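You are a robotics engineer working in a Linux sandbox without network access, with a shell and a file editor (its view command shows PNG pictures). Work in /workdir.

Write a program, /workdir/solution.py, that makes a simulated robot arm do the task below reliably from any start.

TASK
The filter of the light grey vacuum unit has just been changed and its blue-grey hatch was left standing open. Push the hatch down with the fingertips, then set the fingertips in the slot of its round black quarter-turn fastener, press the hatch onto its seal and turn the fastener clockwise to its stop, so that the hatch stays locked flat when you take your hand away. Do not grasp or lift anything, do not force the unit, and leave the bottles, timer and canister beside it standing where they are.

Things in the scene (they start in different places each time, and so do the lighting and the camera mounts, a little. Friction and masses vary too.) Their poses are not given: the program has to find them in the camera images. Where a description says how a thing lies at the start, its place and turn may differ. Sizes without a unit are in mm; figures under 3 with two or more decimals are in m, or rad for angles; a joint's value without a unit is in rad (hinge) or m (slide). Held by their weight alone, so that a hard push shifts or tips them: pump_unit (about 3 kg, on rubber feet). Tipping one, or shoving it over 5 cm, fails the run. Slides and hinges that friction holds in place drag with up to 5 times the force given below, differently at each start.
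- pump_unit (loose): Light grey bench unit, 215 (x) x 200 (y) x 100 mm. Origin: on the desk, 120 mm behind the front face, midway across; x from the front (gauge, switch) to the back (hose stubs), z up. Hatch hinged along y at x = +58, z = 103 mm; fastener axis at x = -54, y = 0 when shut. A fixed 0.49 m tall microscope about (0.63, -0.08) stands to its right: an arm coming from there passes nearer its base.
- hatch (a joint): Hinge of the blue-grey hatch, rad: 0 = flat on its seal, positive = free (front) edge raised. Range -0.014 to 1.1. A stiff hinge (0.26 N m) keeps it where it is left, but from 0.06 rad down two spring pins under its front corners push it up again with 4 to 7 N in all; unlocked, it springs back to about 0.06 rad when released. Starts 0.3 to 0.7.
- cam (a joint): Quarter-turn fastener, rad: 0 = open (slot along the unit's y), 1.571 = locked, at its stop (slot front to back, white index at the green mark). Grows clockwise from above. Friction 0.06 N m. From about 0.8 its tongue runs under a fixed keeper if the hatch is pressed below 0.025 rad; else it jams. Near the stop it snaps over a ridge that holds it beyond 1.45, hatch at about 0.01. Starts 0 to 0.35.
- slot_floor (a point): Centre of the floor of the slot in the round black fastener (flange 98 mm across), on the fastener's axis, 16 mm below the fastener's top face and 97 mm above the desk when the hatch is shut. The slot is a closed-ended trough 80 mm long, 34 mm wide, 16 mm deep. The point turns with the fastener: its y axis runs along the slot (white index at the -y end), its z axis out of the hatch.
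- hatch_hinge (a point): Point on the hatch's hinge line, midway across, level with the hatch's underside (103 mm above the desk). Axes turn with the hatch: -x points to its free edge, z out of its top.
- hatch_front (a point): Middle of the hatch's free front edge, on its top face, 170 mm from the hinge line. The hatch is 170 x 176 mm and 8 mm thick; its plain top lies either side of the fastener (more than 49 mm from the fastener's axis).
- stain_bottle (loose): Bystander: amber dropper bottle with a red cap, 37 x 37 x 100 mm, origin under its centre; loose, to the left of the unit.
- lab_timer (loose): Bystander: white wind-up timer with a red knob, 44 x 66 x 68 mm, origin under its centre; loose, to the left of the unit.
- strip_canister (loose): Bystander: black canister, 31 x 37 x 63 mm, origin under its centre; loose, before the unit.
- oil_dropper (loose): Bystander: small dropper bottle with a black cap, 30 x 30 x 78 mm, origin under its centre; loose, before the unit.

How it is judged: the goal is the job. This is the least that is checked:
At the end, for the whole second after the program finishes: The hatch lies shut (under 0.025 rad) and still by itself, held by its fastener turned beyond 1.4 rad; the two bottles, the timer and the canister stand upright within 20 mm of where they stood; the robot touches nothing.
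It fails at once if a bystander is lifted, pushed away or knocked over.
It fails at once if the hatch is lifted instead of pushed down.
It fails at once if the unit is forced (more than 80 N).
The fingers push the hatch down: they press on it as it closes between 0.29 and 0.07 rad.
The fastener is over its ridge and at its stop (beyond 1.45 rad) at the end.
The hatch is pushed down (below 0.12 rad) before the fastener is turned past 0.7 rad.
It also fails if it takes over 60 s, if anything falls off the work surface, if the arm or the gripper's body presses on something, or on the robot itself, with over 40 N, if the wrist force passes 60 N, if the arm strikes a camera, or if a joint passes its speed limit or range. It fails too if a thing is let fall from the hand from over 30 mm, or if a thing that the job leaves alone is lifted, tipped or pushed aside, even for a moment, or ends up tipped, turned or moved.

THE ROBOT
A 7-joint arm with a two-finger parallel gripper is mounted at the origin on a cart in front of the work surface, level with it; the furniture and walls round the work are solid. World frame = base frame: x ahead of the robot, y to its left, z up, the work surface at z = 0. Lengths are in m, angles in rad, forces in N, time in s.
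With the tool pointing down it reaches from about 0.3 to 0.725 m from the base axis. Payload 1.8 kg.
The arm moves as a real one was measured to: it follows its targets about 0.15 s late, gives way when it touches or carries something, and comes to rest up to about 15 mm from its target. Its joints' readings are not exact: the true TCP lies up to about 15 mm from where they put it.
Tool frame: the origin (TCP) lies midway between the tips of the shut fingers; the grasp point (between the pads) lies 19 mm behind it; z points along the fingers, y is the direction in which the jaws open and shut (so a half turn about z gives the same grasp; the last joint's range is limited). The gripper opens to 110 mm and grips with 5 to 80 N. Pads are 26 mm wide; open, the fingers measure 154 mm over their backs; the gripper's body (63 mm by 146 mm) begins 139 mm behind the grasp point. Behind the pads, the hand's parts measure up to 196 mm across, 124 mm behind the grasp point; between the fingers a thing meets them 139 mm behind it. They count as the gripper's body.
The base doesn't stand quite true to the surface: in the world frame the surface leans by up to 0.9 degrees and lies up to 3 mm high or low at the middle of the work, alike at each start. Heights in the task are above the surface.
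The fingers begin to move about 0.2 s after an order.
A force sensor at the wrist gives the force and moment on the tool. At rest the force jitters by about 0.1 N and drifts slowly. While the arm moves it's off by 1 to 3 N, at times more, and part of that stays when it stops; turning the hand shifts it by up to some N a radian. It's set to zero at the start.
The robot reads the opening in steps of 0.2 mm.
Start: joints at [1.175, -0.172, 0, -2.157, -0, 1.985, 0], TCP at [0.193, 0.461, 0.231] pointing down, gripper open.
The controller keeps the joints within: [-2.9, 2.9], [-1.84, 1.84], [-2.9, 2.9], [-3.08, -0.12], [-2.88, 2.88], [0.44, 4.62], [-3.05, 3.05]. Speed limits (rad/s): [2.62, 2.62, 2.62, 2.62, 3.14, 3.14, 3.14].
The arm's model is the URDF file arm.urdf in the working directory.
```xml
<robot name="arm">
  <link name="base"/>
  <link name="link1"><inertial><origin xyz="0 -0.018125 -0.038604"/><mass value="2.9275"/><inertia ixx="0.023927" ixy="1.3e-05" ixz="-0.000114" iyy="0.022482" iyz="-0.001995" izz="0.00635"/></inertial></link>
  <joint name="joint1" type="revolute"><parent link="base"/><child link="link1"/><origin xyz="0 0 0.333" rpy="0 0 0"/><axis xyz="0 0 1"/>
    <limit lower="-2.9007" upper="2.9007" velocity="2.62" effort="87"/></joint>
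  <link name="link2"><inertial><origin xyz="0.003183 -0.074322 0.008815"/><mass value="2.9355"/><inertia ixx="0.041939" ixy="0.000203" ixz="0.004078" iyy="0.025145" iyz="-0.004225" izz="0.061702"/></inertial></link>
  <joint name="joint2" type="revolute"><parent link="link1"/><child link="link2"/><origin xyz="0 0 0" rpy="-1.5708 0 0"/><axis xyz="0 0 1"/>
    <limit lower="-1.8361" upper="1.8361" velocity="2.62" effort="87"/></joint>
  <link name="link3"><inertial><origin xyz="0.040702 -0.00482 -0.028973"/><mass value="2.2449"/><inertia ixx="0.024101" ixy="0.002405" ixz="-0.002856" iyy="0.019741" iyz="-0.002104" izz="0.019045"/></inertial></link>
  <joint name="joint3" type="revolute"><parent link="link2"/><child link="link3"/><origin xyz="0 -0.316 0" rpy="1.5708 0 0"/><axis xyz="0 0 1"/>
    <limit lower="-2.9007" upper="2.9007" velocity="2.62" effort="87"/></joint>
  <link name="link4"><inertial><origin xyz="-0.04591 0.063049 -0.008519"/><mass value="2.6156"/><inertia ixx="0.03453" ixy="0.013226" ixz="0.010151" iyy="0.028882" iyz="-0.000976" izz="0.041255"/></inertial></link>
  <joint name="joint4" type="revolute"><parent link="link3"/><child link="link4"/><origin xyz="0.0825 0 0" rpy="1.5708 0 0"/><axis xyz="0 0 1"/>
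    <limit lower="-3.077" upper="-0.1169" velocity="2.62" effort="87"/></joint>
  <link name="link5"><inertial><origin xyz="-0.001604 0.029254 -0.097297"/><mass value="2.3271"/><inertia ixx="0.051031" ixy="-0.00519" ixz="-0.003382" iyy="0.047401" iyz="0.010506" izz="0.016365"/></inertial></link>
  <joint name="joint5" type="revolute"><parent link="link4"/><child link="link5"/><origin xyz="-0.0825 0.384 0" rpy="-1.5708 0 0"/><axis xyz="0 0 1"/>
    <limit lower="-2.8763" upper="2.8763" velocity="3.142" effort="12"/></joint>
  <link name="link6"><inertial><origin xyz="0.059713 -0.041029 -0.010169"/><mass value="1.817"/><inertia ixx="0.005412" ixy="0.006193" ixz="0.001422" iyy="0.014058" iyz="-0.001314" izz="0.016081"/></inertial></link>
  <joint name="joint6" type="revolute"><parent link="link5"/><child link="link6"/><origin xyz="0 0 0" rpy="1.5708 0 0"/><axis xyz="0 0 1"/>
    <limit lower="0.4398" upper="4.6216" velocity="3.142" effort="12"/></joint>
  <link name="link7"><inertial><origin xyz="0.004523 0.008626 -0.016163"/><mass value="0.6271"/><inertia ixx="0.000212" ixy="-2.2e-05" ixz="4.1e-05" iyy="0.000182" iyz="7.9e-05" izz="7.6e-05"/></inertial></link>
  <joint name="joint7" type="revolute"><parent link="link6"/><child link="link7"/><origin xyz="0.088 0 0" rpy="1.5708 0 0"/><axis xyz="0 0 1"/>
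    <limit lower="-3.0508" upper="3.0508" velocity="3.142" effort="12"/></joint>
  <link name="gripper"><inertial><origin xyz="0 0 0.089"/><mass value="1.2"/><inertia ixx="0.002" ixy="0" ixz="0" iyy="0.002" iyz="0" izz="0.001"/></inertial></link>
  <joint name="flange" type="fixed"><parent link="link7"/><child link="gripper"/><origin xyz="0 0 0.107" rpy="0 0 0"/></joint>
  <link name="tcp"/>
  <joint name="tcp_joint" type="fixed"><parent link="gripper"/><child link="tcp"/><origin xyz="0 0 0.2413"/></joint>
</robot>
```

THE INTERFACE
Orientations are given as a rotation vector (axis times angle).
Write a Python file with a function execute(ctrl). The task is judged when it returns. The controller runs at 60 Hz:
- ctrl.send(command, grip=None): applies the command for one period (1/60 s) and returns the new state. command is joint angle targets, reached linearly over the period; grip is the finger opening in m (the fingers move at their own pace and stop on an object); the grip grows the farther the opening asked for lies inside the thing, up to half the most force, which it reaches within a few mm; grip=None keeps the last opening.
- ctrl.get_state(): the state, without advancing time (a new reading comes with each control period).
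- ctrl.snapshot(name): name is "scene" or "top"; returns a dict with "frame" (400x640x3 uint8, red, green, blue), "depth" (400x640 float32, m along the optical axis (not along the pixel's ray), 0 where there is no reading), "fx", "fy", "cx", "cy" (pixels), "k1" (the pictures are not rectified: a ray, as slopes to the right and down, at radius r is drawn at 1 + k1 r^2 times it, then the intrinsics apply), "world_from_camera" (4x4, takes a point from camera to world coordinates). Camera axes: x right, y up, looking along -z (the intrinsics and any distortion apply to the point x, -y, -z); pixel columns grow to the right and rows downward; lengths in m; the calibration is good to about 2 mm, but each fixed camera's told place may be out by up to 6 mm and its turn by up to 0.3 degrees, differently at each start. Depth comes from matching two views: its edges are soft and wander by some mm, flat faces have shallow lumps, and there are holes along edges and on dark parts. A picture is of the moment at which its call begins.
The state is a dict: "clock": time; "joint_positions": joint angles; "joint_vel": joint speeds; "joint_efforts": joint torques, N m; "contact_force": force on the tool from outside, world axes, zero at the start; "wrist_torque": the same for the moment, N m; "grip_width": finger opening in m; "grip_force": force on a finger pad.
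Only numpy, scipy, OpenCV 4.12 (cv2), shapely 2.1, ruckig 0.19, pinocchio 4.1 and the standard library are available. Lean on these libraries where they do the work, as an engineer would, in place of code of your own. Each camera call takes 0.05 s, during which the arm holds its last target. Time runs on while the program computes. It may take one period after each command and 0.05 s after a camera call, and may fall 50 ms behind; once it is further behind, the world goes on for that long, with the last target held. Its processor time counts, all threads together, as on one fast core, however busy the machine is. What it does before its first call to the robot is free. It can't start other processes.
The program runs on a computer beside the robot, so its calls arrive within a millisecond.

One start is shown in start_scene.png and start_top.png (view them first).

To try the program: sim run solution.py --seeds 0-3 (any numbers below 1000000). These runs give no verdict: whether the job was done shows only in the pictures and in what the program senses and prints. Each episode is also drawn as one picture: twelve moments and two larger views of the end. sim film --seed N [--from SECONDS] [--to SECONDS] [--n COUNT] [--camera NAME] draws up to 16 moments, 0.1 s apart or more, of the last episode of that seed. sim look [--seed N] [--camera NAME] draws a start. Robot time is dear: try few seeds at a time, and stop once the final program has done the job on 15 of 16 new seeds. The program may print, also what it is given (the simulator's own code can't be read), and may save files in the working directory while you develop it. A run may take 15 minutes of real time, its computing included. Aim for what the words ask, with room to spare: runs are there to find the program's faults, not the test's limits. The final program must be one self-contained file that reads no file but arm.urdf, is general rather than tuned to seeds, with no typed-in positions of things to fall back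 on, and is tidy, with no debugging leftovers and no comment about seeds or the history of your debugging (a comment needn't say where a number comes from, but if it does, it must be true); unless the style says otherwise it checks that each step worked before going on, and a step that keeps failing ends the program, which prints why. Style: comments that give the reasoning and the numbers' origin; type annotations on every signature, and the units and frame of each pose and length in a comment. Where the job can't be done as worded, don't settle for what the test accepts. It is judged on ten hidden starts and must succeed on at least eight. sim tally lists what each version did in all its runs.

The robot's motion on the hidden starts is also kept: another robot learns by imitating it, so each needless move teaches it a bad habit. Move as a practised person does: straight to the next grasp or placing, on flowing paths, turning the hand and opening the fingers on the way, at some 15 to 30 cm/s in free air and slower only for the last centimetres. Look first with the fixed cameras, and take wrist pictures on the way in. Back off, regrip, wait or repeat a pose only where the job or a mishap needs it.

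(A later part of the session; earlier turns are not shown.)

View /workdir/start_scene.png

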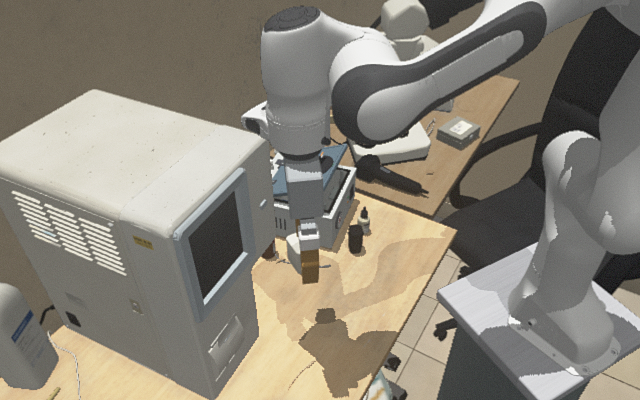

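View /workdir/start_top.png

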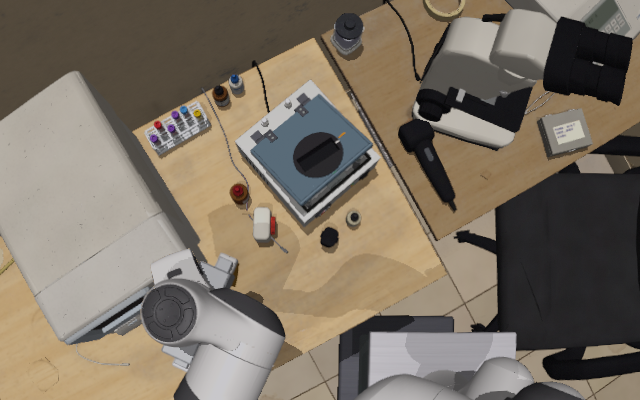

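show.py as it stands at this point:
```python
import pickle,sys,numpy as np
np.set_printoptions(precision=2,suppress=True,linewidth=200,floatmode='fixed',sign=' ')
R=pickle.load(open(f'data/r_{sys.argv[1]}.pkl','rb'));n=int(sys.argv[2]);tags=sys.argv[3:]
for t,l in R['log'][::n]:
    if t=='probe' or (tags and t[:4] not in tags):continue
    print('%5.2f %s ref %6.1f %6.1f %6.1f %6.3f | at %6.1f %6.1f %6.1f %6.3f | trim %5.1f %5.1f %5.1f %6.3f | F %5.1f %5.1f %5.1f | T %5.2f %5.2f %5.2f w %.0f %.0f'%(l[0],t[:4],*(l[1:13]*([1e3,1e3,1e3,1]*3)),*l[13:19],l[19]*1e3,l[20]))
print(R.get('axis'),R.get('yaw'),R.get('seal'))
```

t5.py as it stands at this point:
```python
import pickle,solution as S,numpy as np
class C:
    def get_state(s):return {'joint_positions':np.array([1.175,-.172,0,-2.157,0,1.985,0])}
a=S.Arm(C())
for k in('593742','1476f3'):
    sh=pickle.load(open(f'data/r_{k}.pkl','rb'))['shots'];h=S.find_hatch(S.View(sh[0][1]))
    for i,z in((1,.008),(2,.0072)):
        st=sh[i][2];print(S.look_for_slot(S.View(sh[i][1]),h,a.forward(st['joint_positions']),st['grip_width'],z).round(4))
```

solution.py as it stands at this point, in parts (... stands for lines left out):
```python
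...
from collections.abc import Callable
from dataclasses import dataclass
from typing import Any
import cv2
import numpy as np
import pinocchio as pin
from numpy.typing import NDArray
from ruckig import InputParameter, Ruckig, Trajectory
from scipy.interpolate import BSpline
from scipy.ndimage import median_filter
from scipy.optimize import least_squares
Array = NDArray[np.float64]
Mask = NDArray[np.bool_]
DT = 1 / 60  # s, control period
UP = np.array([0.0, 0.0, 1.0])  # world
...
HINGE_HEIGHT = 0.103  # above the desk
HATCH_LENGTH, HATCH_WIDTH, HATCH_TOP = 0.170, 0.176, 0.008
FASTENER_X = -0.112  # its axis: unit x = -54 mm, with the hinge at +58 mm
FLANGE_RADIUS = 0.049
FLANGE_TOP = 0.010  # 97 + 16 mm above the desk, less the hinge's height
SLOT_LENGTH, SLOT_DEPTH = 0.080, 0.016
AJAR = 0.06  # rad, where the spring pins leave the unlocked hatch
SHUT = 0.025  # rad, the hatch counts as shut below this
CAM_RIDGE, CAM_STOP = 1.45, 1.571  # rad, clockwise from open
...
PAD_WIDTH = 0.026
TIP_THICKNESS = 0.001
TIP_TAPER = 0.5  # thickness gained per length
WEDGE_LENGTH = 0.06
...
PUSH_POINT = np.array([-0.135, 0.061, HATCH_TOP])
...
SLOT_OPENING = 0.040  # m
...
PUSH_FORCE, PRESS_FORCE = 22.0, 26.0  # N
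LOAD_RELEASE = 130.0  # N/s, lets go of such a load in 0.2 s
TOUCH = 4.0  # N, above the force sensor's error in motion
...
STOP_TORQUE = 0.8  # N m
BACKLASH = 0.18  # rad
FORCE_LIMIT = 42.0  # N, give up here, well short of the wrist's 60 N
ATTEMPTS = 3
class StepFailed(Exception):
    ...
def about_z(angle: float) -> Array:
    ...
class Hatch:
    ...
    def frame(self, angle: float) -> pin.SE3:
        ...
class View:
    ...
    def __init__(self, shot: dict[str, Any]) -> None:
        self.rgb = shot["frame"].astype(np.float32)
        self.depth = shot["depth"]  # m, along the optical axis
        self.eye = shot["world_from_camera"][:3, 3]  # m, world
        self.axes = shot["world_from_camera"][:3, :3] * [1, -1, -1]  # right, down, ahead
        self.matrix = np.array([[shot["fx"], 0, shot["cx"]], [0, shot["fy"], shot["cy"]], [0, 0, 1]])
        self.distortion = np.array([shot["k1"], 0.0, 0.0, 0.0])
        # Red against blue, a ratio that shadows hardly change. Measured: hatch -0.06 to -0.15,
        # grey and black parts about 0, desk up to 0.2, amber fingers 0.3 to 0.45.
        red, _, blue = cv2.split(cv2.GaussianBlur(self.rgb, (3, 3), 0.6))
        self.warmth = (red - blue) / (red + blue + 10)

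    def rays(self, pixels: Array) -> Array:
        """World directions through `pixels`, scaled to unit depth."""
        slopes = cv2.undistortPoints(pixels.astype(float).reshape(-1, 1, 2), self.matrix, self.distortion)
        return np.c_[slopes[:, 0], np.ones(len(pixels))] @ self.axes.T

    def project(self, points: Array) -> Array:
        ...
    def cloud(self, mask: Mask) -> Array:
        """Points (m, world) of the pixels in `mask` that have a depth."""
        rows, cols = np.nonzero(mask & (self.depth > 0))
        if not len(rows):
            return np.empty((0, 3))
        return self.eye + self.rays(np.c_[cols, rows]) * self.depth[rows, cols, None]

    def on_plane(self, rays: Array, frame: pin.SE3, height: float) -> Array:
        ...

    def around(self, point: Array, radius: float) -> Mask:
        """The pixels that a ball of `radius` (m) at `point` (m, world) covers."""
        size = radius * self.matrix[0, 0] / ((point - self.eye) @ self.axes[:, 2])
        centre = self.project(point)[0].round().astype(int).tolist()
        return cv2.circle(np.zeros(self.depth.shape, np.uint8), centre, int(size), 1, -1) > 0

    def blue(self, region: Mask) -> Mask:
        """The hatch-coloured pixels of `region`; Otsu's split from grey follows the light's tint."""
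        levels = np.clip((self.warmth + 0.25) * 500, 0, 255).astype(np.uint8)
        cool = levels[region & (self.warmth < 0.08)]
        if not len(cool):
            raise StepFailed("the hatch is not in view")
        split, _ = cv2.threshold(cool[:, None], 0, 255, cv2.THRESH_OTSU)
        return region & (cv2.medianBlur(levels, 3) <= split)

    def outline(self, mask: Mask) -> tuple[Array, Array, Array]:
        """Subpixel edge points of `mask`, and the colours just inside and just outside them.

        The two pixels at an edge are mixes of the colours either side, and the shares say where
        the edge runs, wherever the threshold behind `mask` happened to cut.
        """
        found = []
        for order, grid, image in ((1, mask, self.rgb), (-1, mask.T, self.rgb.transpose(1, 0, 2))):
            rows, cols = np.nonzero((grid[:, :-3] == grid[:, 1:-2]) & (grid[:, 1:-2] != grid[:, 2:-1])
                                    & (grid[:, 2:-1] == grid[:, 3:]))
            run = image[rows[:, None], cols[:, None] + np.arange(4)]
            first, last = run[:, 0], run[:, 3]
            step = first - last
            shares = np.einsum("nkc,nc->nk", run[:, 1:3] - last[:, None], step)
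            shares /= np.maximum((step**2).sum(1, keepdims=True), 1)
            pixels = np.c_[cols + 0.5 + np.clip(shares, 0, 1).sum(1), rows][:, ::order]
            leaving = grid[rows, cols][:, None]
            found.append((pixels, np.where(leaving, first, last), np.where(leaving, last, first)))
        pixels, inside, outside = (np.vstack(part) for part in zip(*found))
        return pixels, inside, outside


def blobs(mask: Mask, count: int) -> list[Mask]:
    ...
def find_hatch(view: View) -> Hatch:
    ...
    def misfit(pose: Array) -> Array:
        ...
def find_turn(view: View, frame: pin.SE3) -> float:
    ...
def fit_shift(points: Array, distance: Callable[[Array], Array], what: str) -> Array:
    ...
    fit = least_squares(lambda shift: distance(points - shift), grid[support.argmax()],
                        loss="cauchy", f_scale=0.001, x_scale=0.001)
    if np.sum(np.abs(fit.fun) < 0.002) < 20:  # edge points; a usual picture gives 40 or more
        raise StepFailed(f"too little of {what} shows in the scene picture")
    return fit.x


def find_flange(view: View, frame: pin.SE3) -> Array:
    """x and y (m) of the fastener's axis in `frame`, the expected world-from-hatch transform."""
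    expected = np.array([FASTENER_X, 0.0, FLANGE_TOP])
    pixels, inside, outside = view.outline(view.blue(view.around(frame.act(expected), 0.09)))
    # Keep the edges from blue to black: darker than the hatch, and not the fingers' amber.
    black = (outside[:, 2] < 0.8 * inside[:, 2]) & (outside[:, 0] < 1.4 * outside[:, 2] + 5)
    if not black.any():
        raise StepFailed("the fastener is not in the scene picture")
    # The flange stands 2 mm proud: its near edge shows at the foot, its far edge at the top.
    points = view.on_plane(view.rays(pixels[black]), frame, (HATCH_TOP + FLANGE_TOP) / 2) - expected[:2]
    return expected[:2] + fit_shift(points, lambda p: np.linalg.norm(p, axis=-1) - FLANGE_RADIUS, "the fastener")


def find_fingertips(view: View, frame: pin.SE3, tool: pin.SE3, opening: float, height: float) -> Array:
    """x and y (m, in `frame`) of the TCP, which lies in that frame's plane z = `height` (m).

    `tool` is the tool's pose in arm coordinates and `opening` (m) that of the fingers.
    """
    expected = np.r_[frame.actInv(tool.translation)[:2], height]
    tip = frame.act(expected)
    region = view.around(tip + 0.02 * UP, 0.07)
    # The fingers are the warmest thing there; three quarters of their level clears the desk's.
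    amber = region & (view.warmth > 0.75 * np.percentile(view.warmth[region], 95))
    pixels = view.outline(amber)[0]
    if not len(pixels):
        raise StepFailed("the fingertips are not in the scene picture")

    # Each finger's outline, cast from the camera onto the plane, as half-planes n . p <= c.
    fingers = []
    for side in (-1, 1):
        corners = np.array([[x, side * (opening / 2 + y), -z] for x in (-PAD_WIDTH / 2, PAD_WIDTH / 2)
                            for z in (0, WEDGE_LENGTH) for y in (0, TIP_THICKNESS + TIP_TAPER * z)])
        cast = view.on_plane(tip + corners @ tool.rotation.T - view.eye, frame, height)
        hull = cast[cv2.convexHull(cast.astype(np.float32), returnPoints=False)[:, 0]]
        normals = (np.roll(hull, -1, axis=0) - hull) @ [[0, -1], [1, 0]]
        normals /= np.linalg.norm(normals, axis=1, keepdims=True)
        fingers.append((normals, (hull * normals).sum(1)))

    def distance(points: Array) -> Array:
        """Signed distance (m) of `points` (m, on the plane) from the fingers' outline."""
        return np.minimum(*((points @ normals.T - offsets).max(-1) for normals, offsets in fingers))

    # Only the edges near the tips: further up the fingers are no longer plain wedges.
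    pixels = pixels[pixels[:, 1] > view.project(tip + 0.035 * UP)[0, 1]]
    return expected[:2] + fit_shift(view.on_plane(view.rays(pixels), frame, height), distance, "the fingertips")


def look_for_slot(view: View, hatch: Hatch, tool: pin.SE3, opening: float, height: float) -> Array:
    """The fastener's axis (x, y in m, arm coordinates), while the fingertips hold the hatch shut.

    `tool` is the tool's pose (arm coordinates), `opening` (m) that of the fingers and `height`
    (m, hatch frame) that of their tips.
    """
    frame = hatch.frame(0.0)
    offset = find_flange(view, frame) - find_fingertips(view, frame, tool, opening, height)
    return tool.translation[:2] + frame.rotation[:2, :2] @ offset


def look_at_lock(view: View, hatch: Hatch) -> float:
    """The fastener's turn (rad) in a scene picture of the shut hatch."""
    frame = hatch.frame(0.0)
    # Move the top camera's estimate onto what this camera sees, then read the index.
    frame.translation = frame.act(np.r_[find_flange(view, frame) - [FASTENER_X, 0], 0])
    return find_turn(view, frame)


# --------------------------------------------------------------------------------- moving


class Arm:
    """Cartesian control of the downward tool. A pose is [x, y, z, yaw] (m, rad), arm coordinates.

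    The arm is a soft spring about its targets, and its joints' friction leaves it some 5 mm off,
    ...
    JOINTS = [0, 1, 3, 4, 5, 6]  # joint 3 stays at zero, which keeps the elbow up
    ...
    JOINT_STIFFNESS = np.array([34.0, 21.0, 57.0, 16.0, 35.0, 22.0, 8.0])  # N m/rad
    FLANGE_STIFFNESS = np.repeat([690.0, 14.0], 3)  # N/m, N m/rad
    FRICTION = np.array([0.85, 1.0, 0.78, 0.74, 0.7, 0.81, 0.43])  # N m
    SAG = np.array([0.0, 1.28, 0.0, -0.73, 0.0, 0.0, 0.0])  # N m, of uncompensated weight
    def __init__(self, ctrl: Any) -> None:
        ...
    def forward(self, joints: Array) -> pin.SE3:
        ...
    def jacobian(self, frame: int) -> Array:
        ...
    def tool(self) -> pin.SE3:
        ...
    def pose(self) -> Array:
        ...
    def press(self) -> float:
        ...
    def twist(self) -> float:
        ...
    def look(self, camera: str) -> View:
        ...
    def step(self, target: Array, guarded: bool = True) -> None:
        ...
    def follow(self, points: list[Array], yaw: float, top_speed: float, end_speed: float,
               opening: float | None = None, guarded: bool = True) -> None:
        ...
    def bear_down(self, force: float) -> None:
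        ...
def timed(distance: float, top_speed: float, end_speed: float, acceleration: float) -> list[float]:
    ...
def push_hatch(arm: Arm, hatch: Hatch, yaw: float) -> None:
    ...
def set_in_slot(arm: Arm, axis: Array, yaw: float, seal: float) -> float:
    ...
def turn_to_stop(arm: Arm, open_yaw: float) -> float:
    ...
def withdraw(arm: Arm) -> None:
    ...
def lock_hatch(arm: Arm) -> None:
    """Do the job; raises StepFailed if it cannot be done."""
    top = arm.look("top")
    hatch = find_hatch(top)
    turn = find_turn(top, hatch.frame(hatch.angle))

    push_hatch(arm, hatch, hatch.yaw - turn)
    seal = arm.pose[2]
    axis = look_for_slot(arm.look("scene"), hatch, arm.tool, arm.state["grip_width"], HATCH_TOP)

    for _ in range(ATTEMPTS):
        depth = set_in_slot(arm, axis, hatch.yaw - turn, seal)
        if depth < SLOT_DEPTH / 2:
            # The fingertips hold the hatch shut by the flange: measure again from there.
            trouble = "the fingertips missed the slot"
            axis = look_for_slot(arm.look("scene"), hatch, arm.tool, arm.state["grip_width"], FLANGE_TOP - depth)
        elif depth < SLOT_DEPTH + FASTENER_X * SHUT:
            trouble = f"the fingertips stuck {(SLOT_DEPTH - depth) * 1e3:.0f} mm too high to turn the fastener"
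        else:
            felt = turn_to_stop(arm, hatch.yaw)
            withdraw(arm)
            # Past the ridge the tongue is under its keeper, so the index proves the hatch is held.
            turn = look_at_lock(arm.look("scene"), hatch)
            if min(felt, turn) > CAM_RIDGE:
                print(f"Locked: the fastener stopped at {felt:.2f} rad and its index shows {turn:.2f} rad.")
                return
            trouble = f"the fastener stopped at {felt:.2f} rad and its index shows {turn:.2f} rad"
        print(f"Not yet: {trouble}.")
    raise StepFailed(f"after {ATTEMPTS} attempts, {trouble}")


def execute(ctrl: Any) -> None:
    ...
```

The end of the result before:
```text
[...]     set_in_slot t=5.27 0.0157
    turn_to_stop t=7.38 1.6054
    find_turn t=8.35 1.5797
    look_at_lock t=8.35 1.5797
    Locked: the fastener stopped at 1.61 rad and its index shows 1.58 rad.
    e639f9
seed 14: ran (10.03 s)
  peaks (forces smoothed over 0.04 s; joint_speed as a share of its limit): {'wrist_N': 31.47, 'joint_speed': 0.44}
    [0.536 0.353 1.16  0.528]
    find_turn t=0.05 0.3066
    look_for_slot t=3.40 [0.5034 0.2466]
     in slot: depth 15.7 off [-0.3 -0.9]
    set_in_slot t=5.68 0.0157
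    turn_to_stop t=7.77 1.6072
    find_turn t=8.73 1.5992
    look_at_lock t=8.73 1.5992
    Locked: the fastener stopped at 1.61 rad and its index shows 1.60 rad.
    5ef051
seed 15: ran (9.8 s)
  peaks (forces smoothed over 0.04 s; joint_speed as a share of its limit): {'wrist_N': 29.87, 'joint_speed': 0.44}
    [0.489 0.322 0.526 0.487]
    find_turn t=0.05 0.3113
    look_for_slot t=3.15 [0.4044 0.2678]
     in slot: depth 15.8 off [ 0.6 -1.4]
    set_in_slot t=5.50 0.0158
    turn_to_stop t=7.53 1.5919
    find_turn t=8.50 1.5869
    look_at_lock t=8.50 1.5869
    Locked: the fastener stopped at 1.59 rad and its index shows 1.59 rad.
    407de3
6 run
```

```bash
cd /workdir; cat > t6.py <<'E'
import pickle,sys,solution as S,numpy as np,cv2
class C:
    def get_state(s):return {'joint_positions':np.array([1.175,-.172,0,-2.157,0,1.985,0])}
a=S.Arm(C())
sh=pickle.load(open(f'data/r_{sys.argv[1]}.pkl','rb'))['shots'];v=S.View(sh[1][1]);T=a.forward(sh[1][2]['joint_positions'])
c=v.project(T.translation)[0].astype(int)-[60,70];sl=np.s_[c[1]:c[1]+110,c[0]:c[0]+120]
im=cv2.applyColorMap(np.clip((v.warmth[sl]+.25)/.8*255,0,255).astype(np.uint8),cv2.COLORMAP_TURBO)
cv2.imwrite('a.png',cv2.resize(np.hstack([sh[1][1]['frame'][sl][...,::-1],im]),None,fx=6,fy=6,interpolation=cv2.INTER_NEAREST))
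print(v.warmth[sl][40:85:2,45:80:2].round(2))
E
python t6.py 2dd353 | head -50; python show.py 2dd353 6 | tail -12
```

View /workdir/a.png

```text
[[ 0.09  0.   -0.   -0.   -0.01  0.01  0.08  0.22  0.31  0.33  0.29  0.3
   0.3   0.29  0.32  0.3   0.26 -0.05]
 [ 0.23  0.17  0.01 -0.    0.08  0.22  0.33  0.34  0.34  0.33  0.3   0.31
   0.33  0.33  0.32  0.3   0.3   0.14]
 [ 0.14  0.29  0.22  0.2   0.29  0.33  0.34  0.35  0.34  0.34  0.3   0.32
   0.32  0.33  0.33  0.29  0.29  0.1 ]
 [ 0.03  0.28  0.27  0.28  0.29  0.34  0.34  0.33  0.33  0.31  0.31  0.31
   0.33  0.32  0.32  0.29  0.25  0.03]
 [ 0.01  0.25  0.25  0.26  0.26  0.31  0.32  0.31  0.32  0.32  0.29  0.31
   0.33  0.32  0.32  0.3   0.19  0.03]
 [ 0.15  0.27  0.22  0.21  0.24  0.29  0.3   0.31  0.29  0.3   0.27  0.29
   0.31  0.3   0.31  0.29  0.12  0.01]
 [ 0.08  0.25  0.26  0.22  0.22  0.27  0.29  0.29  0.27  0.29  0.26  0.26
   0.3   0.28  0.28  0.26  0.05 -0.  ]
 [-0.08  0.07  0.24  0.25  0.2   0.23  0.27  0.26  0.28  0.27  0.25  0.25
   0.26  0.28  0.27  0.22  0.02  0.02]
 [-0.06 -0.03  0.14  0.2   0.22  0.19  0.24  0.25  0.26  0.26  0.23  0.23
   0.25  0.25  0.23  0.15  0.02  0.02]
 [-0.05 -0.06  0.07  0.15  0.16  0.17  0.22  0.24  0.23  0.22  0.22  0.21
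   0.22  0.25  0.23  0.09  0.01  0.02]
 [-0.05 -0.06 -0.03  0.13  0.14  0.15  0.19  0.22  0.22  0.23  0.21  0.19
   0.21  0.23  0.19  0.05  0.03  0.02]
 [-0.05 -0.05 -0.05  0.06  0.14  0.14  0.16  0.22  0.22  0.22  0.21  0.19
   0.22  0.21  0.13  0.04  0.05  0.05]
 [-0.05 -0.05 -0.05 -0.03  0.1   0.14  0.15  0.19  0.22  0.22  0.2   0.17
   0.2   0.21  0.08  0.05  0.05  0.05]
 [-0.05 -0.05 -0.04 -0.05  0.01  0.13  0.14  0.17  0.21  0.2   0.21  0.18
   0.21  0.18  0.04  0.04  0.03  0.03]
 [-0.05 -0.05 -0.05 -0.05 -0.05  0.02  0.14  0.15  0.2   0.2   0.2   0.19
   0.21  0.1  -0.02 -0.02 -0.04 -0.04]
 [-0.06 -0.06 -0.06 -0.05 -0.06 -0.06  0.03  0.15  0.19  0.21  0.21  0.19
   0.21 -0.01 -0.05 -0.05 -0.05 -0.04]
 [-0.05 -0.07 -0.05 -0.06 -0.06 -0.06 -0.06  0.04  0.17  0.22  0.22  0.21
   0.15 -0.05 -0.06 -0.04 -0.05 -0.04]
 [-0.06 -0.06 -0.07 -0.07 -0.06 -0.06 -0.07 -0.07  0.01  0.18  0.21  0.22
   0.04 -0.06 -0.06 -0.05 -0.06 -0.05]
 [-0.02 -0.05 -0.06 -0.07 -0.08 -0.07 -0.07 -0.07 -0.08 -0.03  0.15  0.16
  -0.05 -0.07 -0.06 -0.05 -0.05 -0.04]
 [ 0.   -0.   -0.02 -0.03 -0.06 -0.07 -0.08 -0.08 -0.09 -0.08 -0.07 -0.05
  -0.08 -0.07 -0.07 -0.06 -0.06 -0.01]
 [ 0.   -0.   -0.   -0.   -0.01 -0.03 -0.05 -0.07 -0.08 -0.08 -0.08 -0.08
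  -0.09 -0.08 -0.07 -0.07 -0.04  0.  ]
 [-0.    0.01  0.   -0.    0.   -0.   -0.01 -0.03 -0.05 -0.08 -0.09 -0.08
  -0.09 -0.08 -0.08 -0.05 -0.01  0.01]
 [ 0.    0.01  0.01  0.01 -0.   -0.   -0.   -0.   -0.   -0.02 -0.05 -0.07
  -0.1  -0.09 -0.07 -0.02 -0.    0.  ]]
 2.57 push ref  468.5  339.4  162.4  0.172 | at  482.9  347.7  179.9  0.176 | trim   0.0   0.0   0.0  0.000 | F   3.4   1.4   5.2 | T  0.34 -1.17 -0.01 w 1 3
 2.67 push ref  465.6  337.9  155.1  0.172 | at  479.1  345.7  171.5  0.176 | trim   0.0   0.0   0.0  0.000 | F   3.4   1.8   4.8 | T  0.43 -1.11 -0.01 w 1 3
 2.77 push ref  463.1  336.5  147.6  0.172 | at  476.0  344.1  163.7  0.176 | trim   0.0   0.0   0.0  0.000 | F   3.2   1.4   4.6 | T  0.42 -1.15 -0.01 w 1 3
 2.87 push ref  460.9  335.4  140.0  0.172 | at  473.5  342.8  156.5  0.176 | trim   0.0   0.0   0.0  0.000 | F   3.3   2.1   4.5 | T  0.48 -1.18 -0.02 w 1 3
 2.97 push ref  459.2  334.5  132.2  0.172 | at  471.4  341.8  149.3  0.176 | trim   0.0   0.0   0.0  0.000 | F   3.6   1.7   4.5 | T  0.54 -1.24 -0.02 w 1 3
 3.07 push ref  457.9  333.8  124.3  0.172 | at  469.6  340.9  142.2  0.176 | trim   0.0   0.0   0.0  0.000 | F   3.8   1.9   5.1 | T  0.59 -1.30 -0.02 w 1 3
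 3.17 push ref  457.0  333.3  116.4  0.172 | at  468.1  340.1  134.9  0.176 | trim   0.0   0.0   0.0  0.000 | F   3.5   1.8   5.3 | T  0.61 -1.23 -0.02 w 1 3
 3.27 push ref  456.5  333.1  109.7  0.172 | at  466.6  339.4  127.3  0.176 | trim   1.1   0.0   0.0  0.000 | F   3.5   1.9   5.2 | T  0.58 -1.13 -0.01 w 1 3
 3.37 push ref  456.5  333.1  109.7  0.172 | at  466.0  339.2  121.3  0.176 | trim   6.4   0.0   0.0  0.000 | F   2.8   1.5  11.4 | T  0.46 -0.97 -0.00 w 1 6
 3.47 push ref  456.5  333.1  109.7  0.172 | at  465.7  339.0  118.3  0.176 | trim  10.4   0.0   0.0  0.000 | F   3.1   2.0  13.0 | T  0.60 -1.13 -0.01 w 1 7
 3.57 push ref  456.5  333.1  109.7  0.172 | at  465.4  338.9  115.5  0.176 | trim  13.7   0.0   0.0  0.000 | F   3.4   2.4  14.5 | T  0.72 -1.23 -0.01 w 1 7
None None None
```

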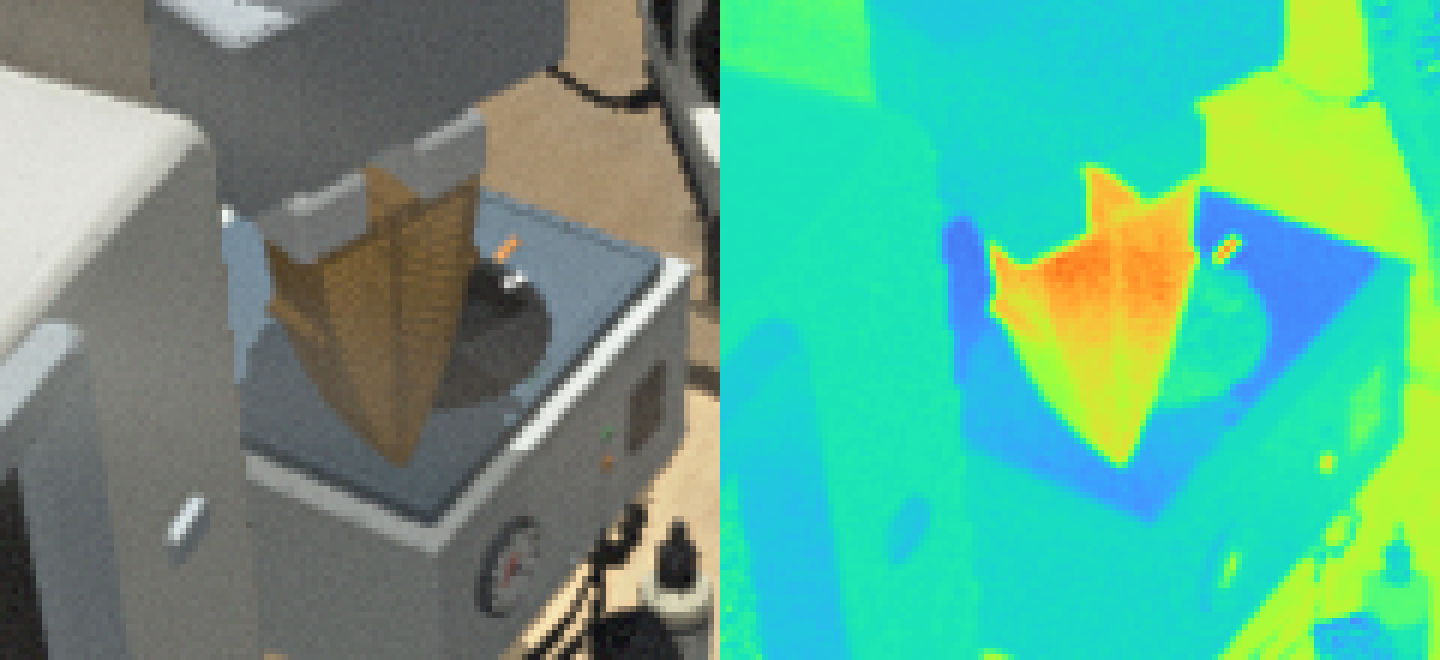

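```bash
cd /workdir; python - <<'E'
s=open('solution.py').read()
def rep(a,b):
    global s
    assert s.count(a)==1,a
    s=s.replace(a,b)
rep('''        # Red against blue, a ratio that shadows hardly change. Measured: hatch -0.06 to -0.15,
        # grey and black parts about 0, desk up to 0.2, amber fingers 0.3 to 0.45.''','''        # Red against blue, a ratio that shadows hardly change. Measured: hatch -0.05 to -0.15,
        # grey and black parts about 0, desk up to 0.2, amber fingers 0.45, or 0.15 in haze.''')
rep('''        slopes = cv2.undistortPoints(''','''        if not len(pixels):
            return np.empty((0, 3))
        slopes = cv2.undistortPoints(''')
rep('''        if not len(rows):
            return np.empty((0, 3))
''','')
i=s.index('    def blue(self');j=s.index('    def outline(self')
s=s[:i]+'''    def cooler(self, sample: Mask) -> Mask:
        """The pixels on the cool side of the split of `sample`'s warmth into two classes.

        Otsu's split follows the tint and haze of each picture, which a fixed level would not.
        """
        if not sample.any():
            raise StepFailed("the hatch is not in view")
        levels = np.clip((self.warmth + 0.25) * 340, 0, 255).astype(np.uint8)
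        split, _ = cv2.threshold(levels[sample][:, None], 0, 255, cv2.THRESH_OTSU)
        return cv2.medianBlur(levels, 3) <= split

    def blue(self, region: Mask) -> Mask:
        """The hatch-coloured pixels of `region`: its cool ones, leaving desk and fingers aside."""
        return region & self.cooler(region & (self.warmth < 0.08))

'''+s[j:]
i=s.index('def find_flange');j=s.index('    # Each finger\'s outline')
s=s[:i]+'''def find_shut_hatch(view: View, hatch: Hatch) -> pin.SE3:
    """World-from-hatch transform (m) of the shut `hatch`, moved onto the flange in a scene picture."""
    frame = hatch.frame(0.0)
    axis = np.array([FASTENER_X, 0.0, FLANGE_TOP])
    pixels, inside, outside = view.outline(view.blue(view.around(frame.act(axis), 0.09)))
    # Keep the edges from blue to black: darker than the hatch, and not the fingers' amber.
    black = (outside[:, 2] < 0.85 * inside[:, 2]) & (outside[:, 0] < 1.3 * outside[:, 2] + 3)
    # The flange stands 2 mm proud: its near edge shows at the foot, its far edge at the top.
    points = view.on_plane(view.rays(pixels[black]), frame, (HATCH_TOP + FLANGE_TOP) / 2) - axis[:2]
    shift = fit_shift(points, lambda p: np.linalg.norm(p, axis=-1) - FLANGE_RADIUS, "the fastener")
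    return pin.SE3(frame.rotation, frame.act(np.r_[shift, 0]))


def find_fingertips(view: View, frame: pin.SE3, tool: pin.SE3, opening: float, tip: Array) -> Array:
    """x and y (m, hatch frame) of the TCP, expected at `tip` (m, hatch frame), whose z is sure.

    `frame` is world-from-hatch, `tool` the tool's pose in arm coordinates and `opening` (m) that
    of the fingers.
    """
    height, centre = tip[2], frame.act(tip)
    # Use only edges near the tips, where the fingers are plain wedges, and against the hatch,
    # since the desk's colour is too like theirs.
    inset = 0.005  # m, within the plate's edges
    plate = [frame.act(np.array([x, y * (HATCH_WIDTH / 2 - inset), HATCH_TOP]))
             for x, y in ((-inset, -1), (-inset, 1), (inset - HATCH_LENGTH, 1), (inset - HATCH_LENGTH, -1))]
    region = cv2.fillConvexPoly(np.zeros(view.depth.shape, np.uint8), view.project(plate).round().astype(np.int32), 1) > 0
    region &= view.around(centre, 0.045 + opening / 2)
    pixels = view.outline(view.cooler(region))[0]
    cols, rows = pixels.round().astype(int).T
    points = view.on_plane(view.rays(pixels[region[rows, cols]]), frame, height)

'''+s[j:]
rep('view.on_plane(tip + corners','view.on_plane(centre + corners')
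i=s.index('    # Only the edges near the tips');j=s.index('def look_for_slot')
s=s[:i]+'''    return tip[:2] + fit_shift(points, distance, "the fingertips")


'''+s[j:]
rep('''    frame = hatch.frame(0.0)
    offset = find_flange(view, frame) - find_fingertips(view, frame, tool, opening, height)
''','''    frame = find_shut_hatch(view, hatch)
    expected = np.r_[hatch.frame(0.0).actInv(tool.translation)[:2], height]
    offset = [FASTENER_X, 0] - find_fingertips(view, frame, tool, opening, expected)
''')
i=s.index('def look_at_lock');j=s.index('# --------------------------------------------------------------------------------- moving')
s=s[:i]+s[j:]
rep('turn = look_at_lock(arm.look("scene"), hatch)','scene = arm.look("scene")\n            turn = find_turn(scene, find_shut_hatch(scene, hatch))')
open('solution.py','w').write(s)
E
cat > stress.py <<'E'
import pickle,sys,glob,numpy as np,cv2,solution as S
from multiprocessing import Pool
class C:
    def get_state(s):return {'joint_positions':np.array([1.175,-.172,0,-2.157,0,1.985,0])}
a=S.Arm(C())
def aug(d,c,rng):
    f=d['frame'].astype(float);v,u=np.mgrid[:400,:640];c=c+rng.normal(0,15,2);r=rng.uniform(12,50)
    al=(rng.uniform(0,.4)*np.exp(-((u-c[0])**2+(v-c[1])**2)/2/r/r))[...,None]
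    f=f*(1-al)+al*rng.uniform(100,170)*np.array([1.03,1,.97]);t=rng.uniform(-.03,.03)
    f=f*rng.uniform(.7,1.25)*[1+t,1,1-t]+rng.normal(0,1.5,f.shape)
    return S.View({**d,'frame':np.clip(f,0,255).astype(np.uint8)})
def one(p):
    cv2.setNumThreads(1)
    R=pickle.load(open(p,'rb'));sh=R['shots'];rng=np.random.default_rng(0)
    v=S.View(sh[0][1]);h=S.find_hatch(v);t0=S.find_turn(v,h.frame(h.angle));st=sh[1][2];T=a.forward(st['joint_positions']);v1=S.View(sh[1][1])
    ax=S.look_for_slot(v1,h,T,st['grip_width'],S.HATCH_TOP);Rm=S.about_z(h.yaw-t0)[:2,:2]
    o=p[7:13]
    if 'probe' in R:o+=' truth-est %s'%((R['axis']-ax)@Rm*1e3+np.mean(R['probe'],1)).round(1)
    elif 'axis' in R:o+=' old-est   %s'%((R['axis']-ax)@Rm*1e3).round(1)
    E=[];Tp=[];L=[];f=[0,0,0]
    for i in range(25):
        try:E.append((S.look_for_slot(aug(sh[1][1],v1.project(T.translation)[0],rng),h,T,st['grip_width'],S.HATCH_TOP)-ax)@Rm*1e3)
        except S.StepFailed:f[0]+=1
        try:w=aug(sh[0][1],v.project([h.x,h.y,.1])[0]+[20,30],rng);g=S.find_hatch(w);Tp.append([(g.x-h.x)*1e3,(g.y-h.y)*1e3,g.yaw-h.yaw,g.angle-h.angle,S.find_turn(w,g.frame(g.angle))-t0])
        except S.StepFailed:f[1]+=1
        if len(sh)>2:
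            try:w=aug(sh[-1][1],v1.project(T.translation)[0],rng);L.append(S.find_turn(w,S.find_shut_hatch(w,h)))
            except S.StepFailed:f[2]+=1
    return o+' | fails %s slot90 %s max %s top %s lock %.2f'%(f,np.percentile(np.abs(E),90,0).round(1),np.abs(E).max(0).round(1),np.abs(Tp).max(0).round(2),min(L or [9]))
if __name__=='__main__':
    np.set_printoptions(suppress=True)
    with Pool(4) as P:
        for r in P.imap(one,sorted(glob.glob('data/r_*.pkl'))):print(r)
E
OMP_NUM_THREADS=1 OPENBLAS_NUM_THREADS=1 python stress.py; python t5.py
```

```text
0765c2 truth-est [1.3 0.2] | fails [0, 0, 0] slot90 [0.3 0.4] max [0.7 0.5] top [0.22 0.32 0.   0.   0.  ] lock 1.54
1476f3 old-est   [ 0.6 -5.1] | fails [0, 0, 0] slot90 [0.2 0.3] max [0.3 0.5] top [0.38 0.25 0.   0.   0.01] lock 1.60
162809 old-est   [-0.5  0.7] | fails [0, 2, 0] slot90 [0.4 0.5] max [0.5 0.7] top [0.31 0.31 0.   0.   0.  ] lock 1.58
2dc78b truth-est [-0.3 -1.4] | fails [0, 0, 0] slot90 [0.8 0.7] max [2.8 0.8] top [0.39 0.39 0.   0.   0.  ] lock 1.56
2dd353 | fails [0, 0, 0] slot90 [0.4 1. ] max [0.9 1.4] top [0.24 0.27 0.   0.   0.01] lock 9.00
39d32b truth-est [0.9 1.1] | fails [0, 0, 0] slot90 [0.4 0.3] max [0.4 0.6] top [0.24 0.16 0.   0.   0.01] lock 1.56
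407de3 old-est   [-0.8  0.9] | fails [0, 2, 0] slot90 [0.4 0.2] max [0.4 0.3] top [0.11 0.18 0.   0.   0.  ] lock 1.57
593742 old-est   [ 1.6 -4.5] | fails [0, 0, 0] slot90 [0.3 0.3] max [0.3 0.3] top [0.14 0.18 0.   0.   0.01] lock 1.57
5ef051 old-est   [-0.1  0.4] | fails [0, 0, 0] slot90 [0.2 0.3] max [0.3 0.9] top [0.16 0.25 0.   0.   0.  ] lock 1.60
d5a6c7 old-est   [-0.6  0.5] | fails [0, 0, 0] slot90 [0.5 0.5] max [0.7 0.5] top [0.23 0.46 0.   0.   0.01] lock 1.54
de38e6 truth-est [ 0.7 -0.9] | fails [4, 0, 0] slot90 [0.4 0.5] max [1.2 0.8] top [0.28 0.22 0.   0.   0.01] lock 1.55
e125a9 truth-est [ 1.7 -1.1] | fails [0, 2, 0] slot90 [0.2 0.3] max [0.3 0.5] top [0.29 0.19 0.   0.   0.  ] lock 1.57
e639f9 old-est   [0.2 0.5] | fails [0, 2, 0] slot90 [0.3 0.3] max [0.6 0.3] top [0.2  0.14 0.   0.   0.  ] lock 1.57
fc9c43 truth-est [-0.1 -0.3] | fails [0, 0, 0] slot90 [0.5 0.3] max [0.5 0.6] top [0.2  0.14 0.   0.   0.  ] lock 1.56
[0.5191 0.261 ]
[0.5209 0.2592]
[0.3637 0.3064]
[0.3659 0.305 ]
```

```bash
cd /workdir; sed -i 's/except S.StepFailed:f\[\([012]\)\]+=1/except S.StepFailed as e:f[\1]+=1;o+=" ["+str(e)[:32]+"]"/' stress.py; OMP_NUM_THREADS=1 python stress.py | grep -v 'fails .0, 0, 0' | cut -c1-250
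cat > t7.py <<'E'
import pickle,sys,solution as S,numpy as np,cv2
class C:
    def get_state(s):return {'joint_positions':np.array([1.175,-.172,0,-2.157,0,1.985,0])}
a=S.Arm(C());fs=S.fit_shift;rec=[]
def spy(p,d,w):
    r=fs(p,d,w);rec.append((p,abs(d(p-r))<.002));return r
S.fit_shift=spy;tiles=[]
for k in sys.argv[1:]:
    sh=pickle.load(open(f'data/r_{k}.pkl','rb'))['shots'];h=S.find_hatch(S.View(sh[0][1]));v=S.View(sh[1][1]);T=a.forward(sh[1][2]['joint_positions']);rec.clear()
    S.look_for_slot(v,h,T,sh[1][2]['grip_width'],.008);r=list(rec);f=S.find_shut_hatch(v,h);c=v.project(f.act(np.array([-.112,0,0])))[0].astype(int)-[40,35];K=6
    im=cv2.resize(sh[1][1]['frame'][c[1]:c[1]+70,c[0]:c[0]+80,::-1],None,fx=K,fy=K,interpolation=cv2.INTER_CUBIC)
    for (p,ok),fr,o in((r[0],h.frame(0),[-.112,0,.009]),(r[1],f,[0,0,.008])):
        uv=v.project((np.c_[p,p[:,0]*0]+o)@fr.rotation.T+fr.translation)
        for q,g in zip(uv,ok):cv2.circle(im,tuple(((q-c+.5)*K).astype(int)),2,(0,255,0) if g else (0,0,255),-1)
    print(k,r[0][1].sum(),r[1][1].sum());tiles.append(im)
cv2.imwrite('a.png',np.vstack([np.hstack(tiles[i:i+4]) for i in range(0,len(tiles),4)]))
E
python t7.py 2dd353 de38e6 2dc78b 39d32b 407de3 d5a6c7 5ef051 593742
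```

View /workdir/a.png

```text
162809 old-est   [-0.5  0.7] [the blue-grey shape in the top p] [the blue-grey shape in the top p] | fails [0, 2, 0] slot90 [0.4 0.5] max [0.5 0.7] top [0.31 0.31 0.   0.   0.  ] lock 1.58
407de3 old-est   [-0.8  0.9] [the blue-grey shape in the top p] [the blue-grey shape in the top p] | fails [0, 2, 0] slot90 [0.4 0.2] max [0.4 0.3] top [0.11 0.18 0.   0.   0.  ] lock 1.57
de38e6 truth-est [ 0.7 -0.9] [too little of the fastener shows] [too little of the fastener shows] [too little of the fastener shows] [too little of the fastener shows] | fails [4, 0, 0] slot90 [0.4 0.5] max [1.2 0.8] top [0.28 0.22 0.   0.   0.01] l
e125a9 truth-est [ 1.7 -1.1] [the blue-grey shape in the top p] [the blue-grey shape in the top p] | fails [0, 2, 0] slot90 [0.2 0.3] max [0.3 0.5] top [0.29 0.19 0.   0.   0.  ] lock 1.57
e639f9 old-est   [0.2 0.5] [the blue-grey shape in the top p] [the blue-grey shape in the top p] | fails [0, 2, 0] slot90 [0.3 0.3] max [0.6 0.3] top [0.2  0.14 0.   0.   0.  ] lock 1.57
2dd353 42 60
de38e6 53 58
2dc78b 48 54
39d32b 115 41
407de3 48 64
d5a6c7 75 56
5ef051 68 55
593742 69 54
```

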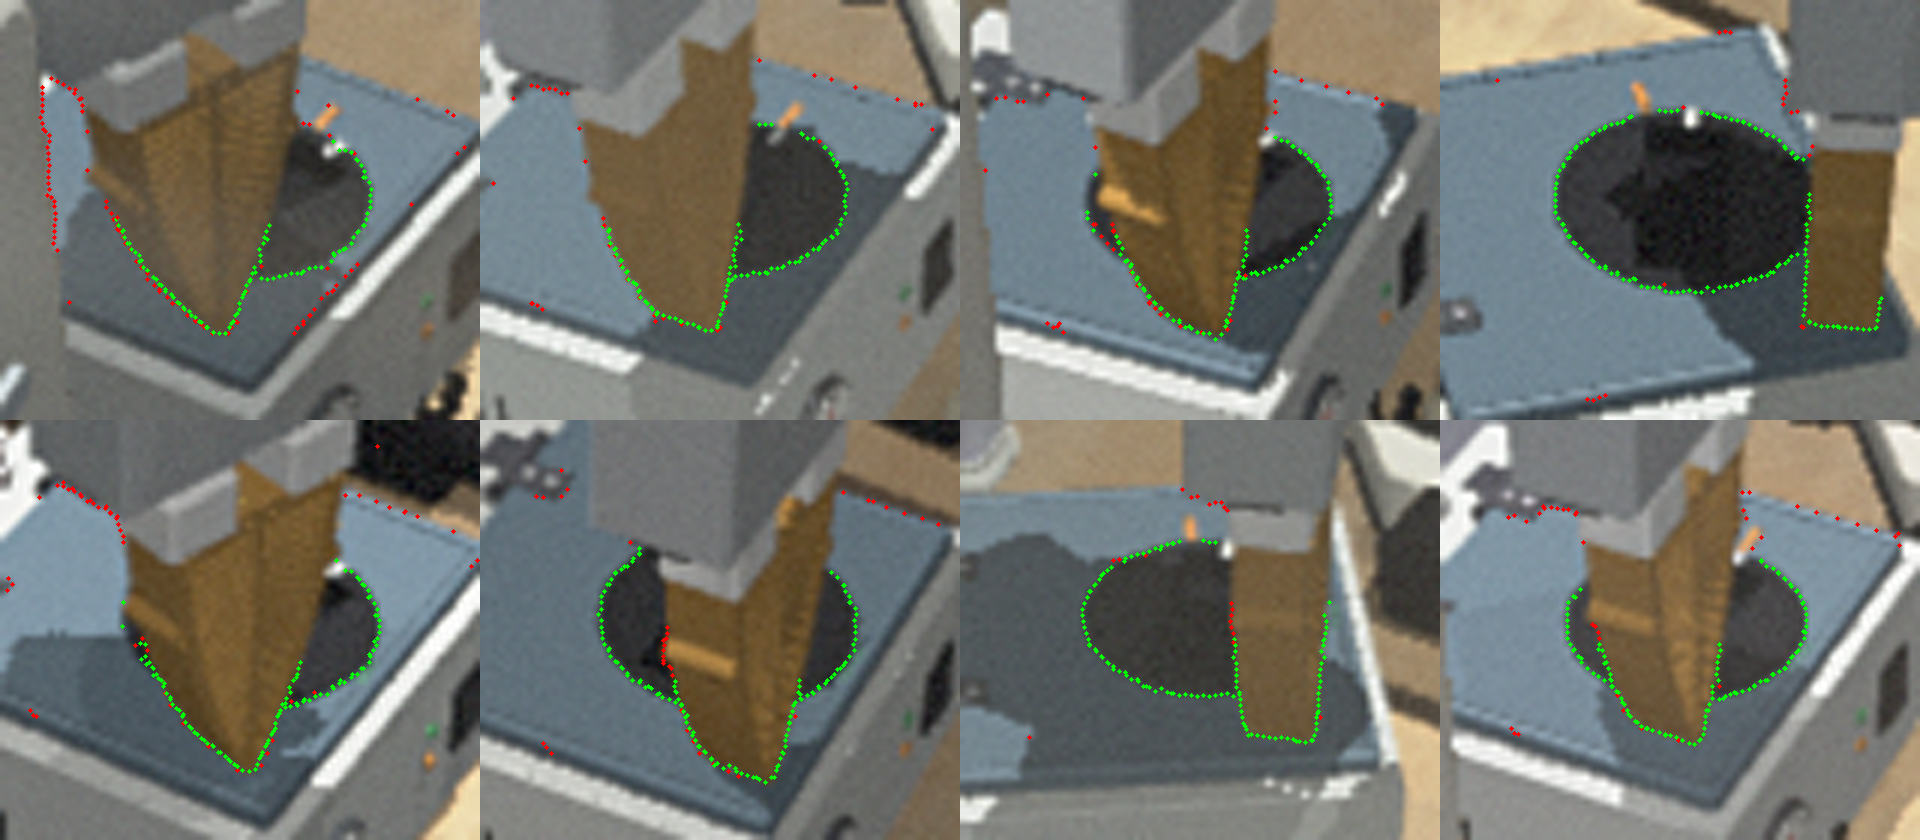

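```bash
cd /workdir; cat > t8.py <<'E'
from stress import *
for p in sorted(glob.glob('data/r_*.pkl')):
    sh=pickle.load(open(p,'rb'))['shots'];v=S.View(sh[0][1]);h=S.find_hatch(v);f=h.frame(h.angle)
    g=lambda P:v.warmth[v.around(P,.008)].mean().round(3)
    print(p[7:13],g(f.act(np.array([-.04,0,.008]))),g(f.act(np.array([-.14,.07,.008]))),g(h.frame(0).act(np.array([.025,0,-.003]))),g(f.act(np.array([-.112,0,.008]))))
sh=pickle.load(open('data/r_162809.pkl','rb'))['shots'];v=S.View(sh[0][1]);h=S.find_hatch(v);rng=np.random.default_rng(1);T=[]
for i in range(80):
    c=v.project([h.x,h.y,.1])[0]+[20,30];w=aug(sh[0][1],c,rng)
    try:S.find_hatch(w)
    except S.StepFailed:
        c=c.astype(int);sl=np.s_[c[1]-90:c[1]+90,c[0]-90:c[0]+90];m=w.blue(w.around(h.frame(h.angle).act(np.array([-.08,0,0])),.15))
        T.append(np.vstack([w.rgb[sl][...,::-1],np.dstack([(w.warmth<-.05)[sl]*255,m[sl]*255,m[sl]*0])]).astype(np.uint8))
cv2.imwrite('a.png',cv2.resize(np.hstack(T[:5]),None,fx=2,fy=2))
E
python t8.py
```

View /workdir/a.png

```text
0765c2 -0.128 -0.128 -0.012 -0.021
1476f3 -0.152 -0.152 0.0 -0.064
162809 -0.113 -0.104 0.013 0.027
2dc78b -0.131 -0.131 0.008 -0.029
2dd353 -0.161 -0.161 0.003 -0.05
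39d32b -0.152 -0.154 -0.004 -0.052
407de3 -0.113 -0.109 0.005 0.023
593742 -0.132 -0.129 0.002 0.014
5ef051 -0.134 -0.134 0.01 -0.024
d5a6c7 -0.146 -0.146 0.001 -0.053
de38e6 -0.142 -0.143 0.003 -0.041
e125a9 -0.124 -0.123 0.024 -0.017
e639f9 -0.123 -0.123 -0.003 0.033
fc9c43 -0.148 -0.148 -0.008 -0.044
```

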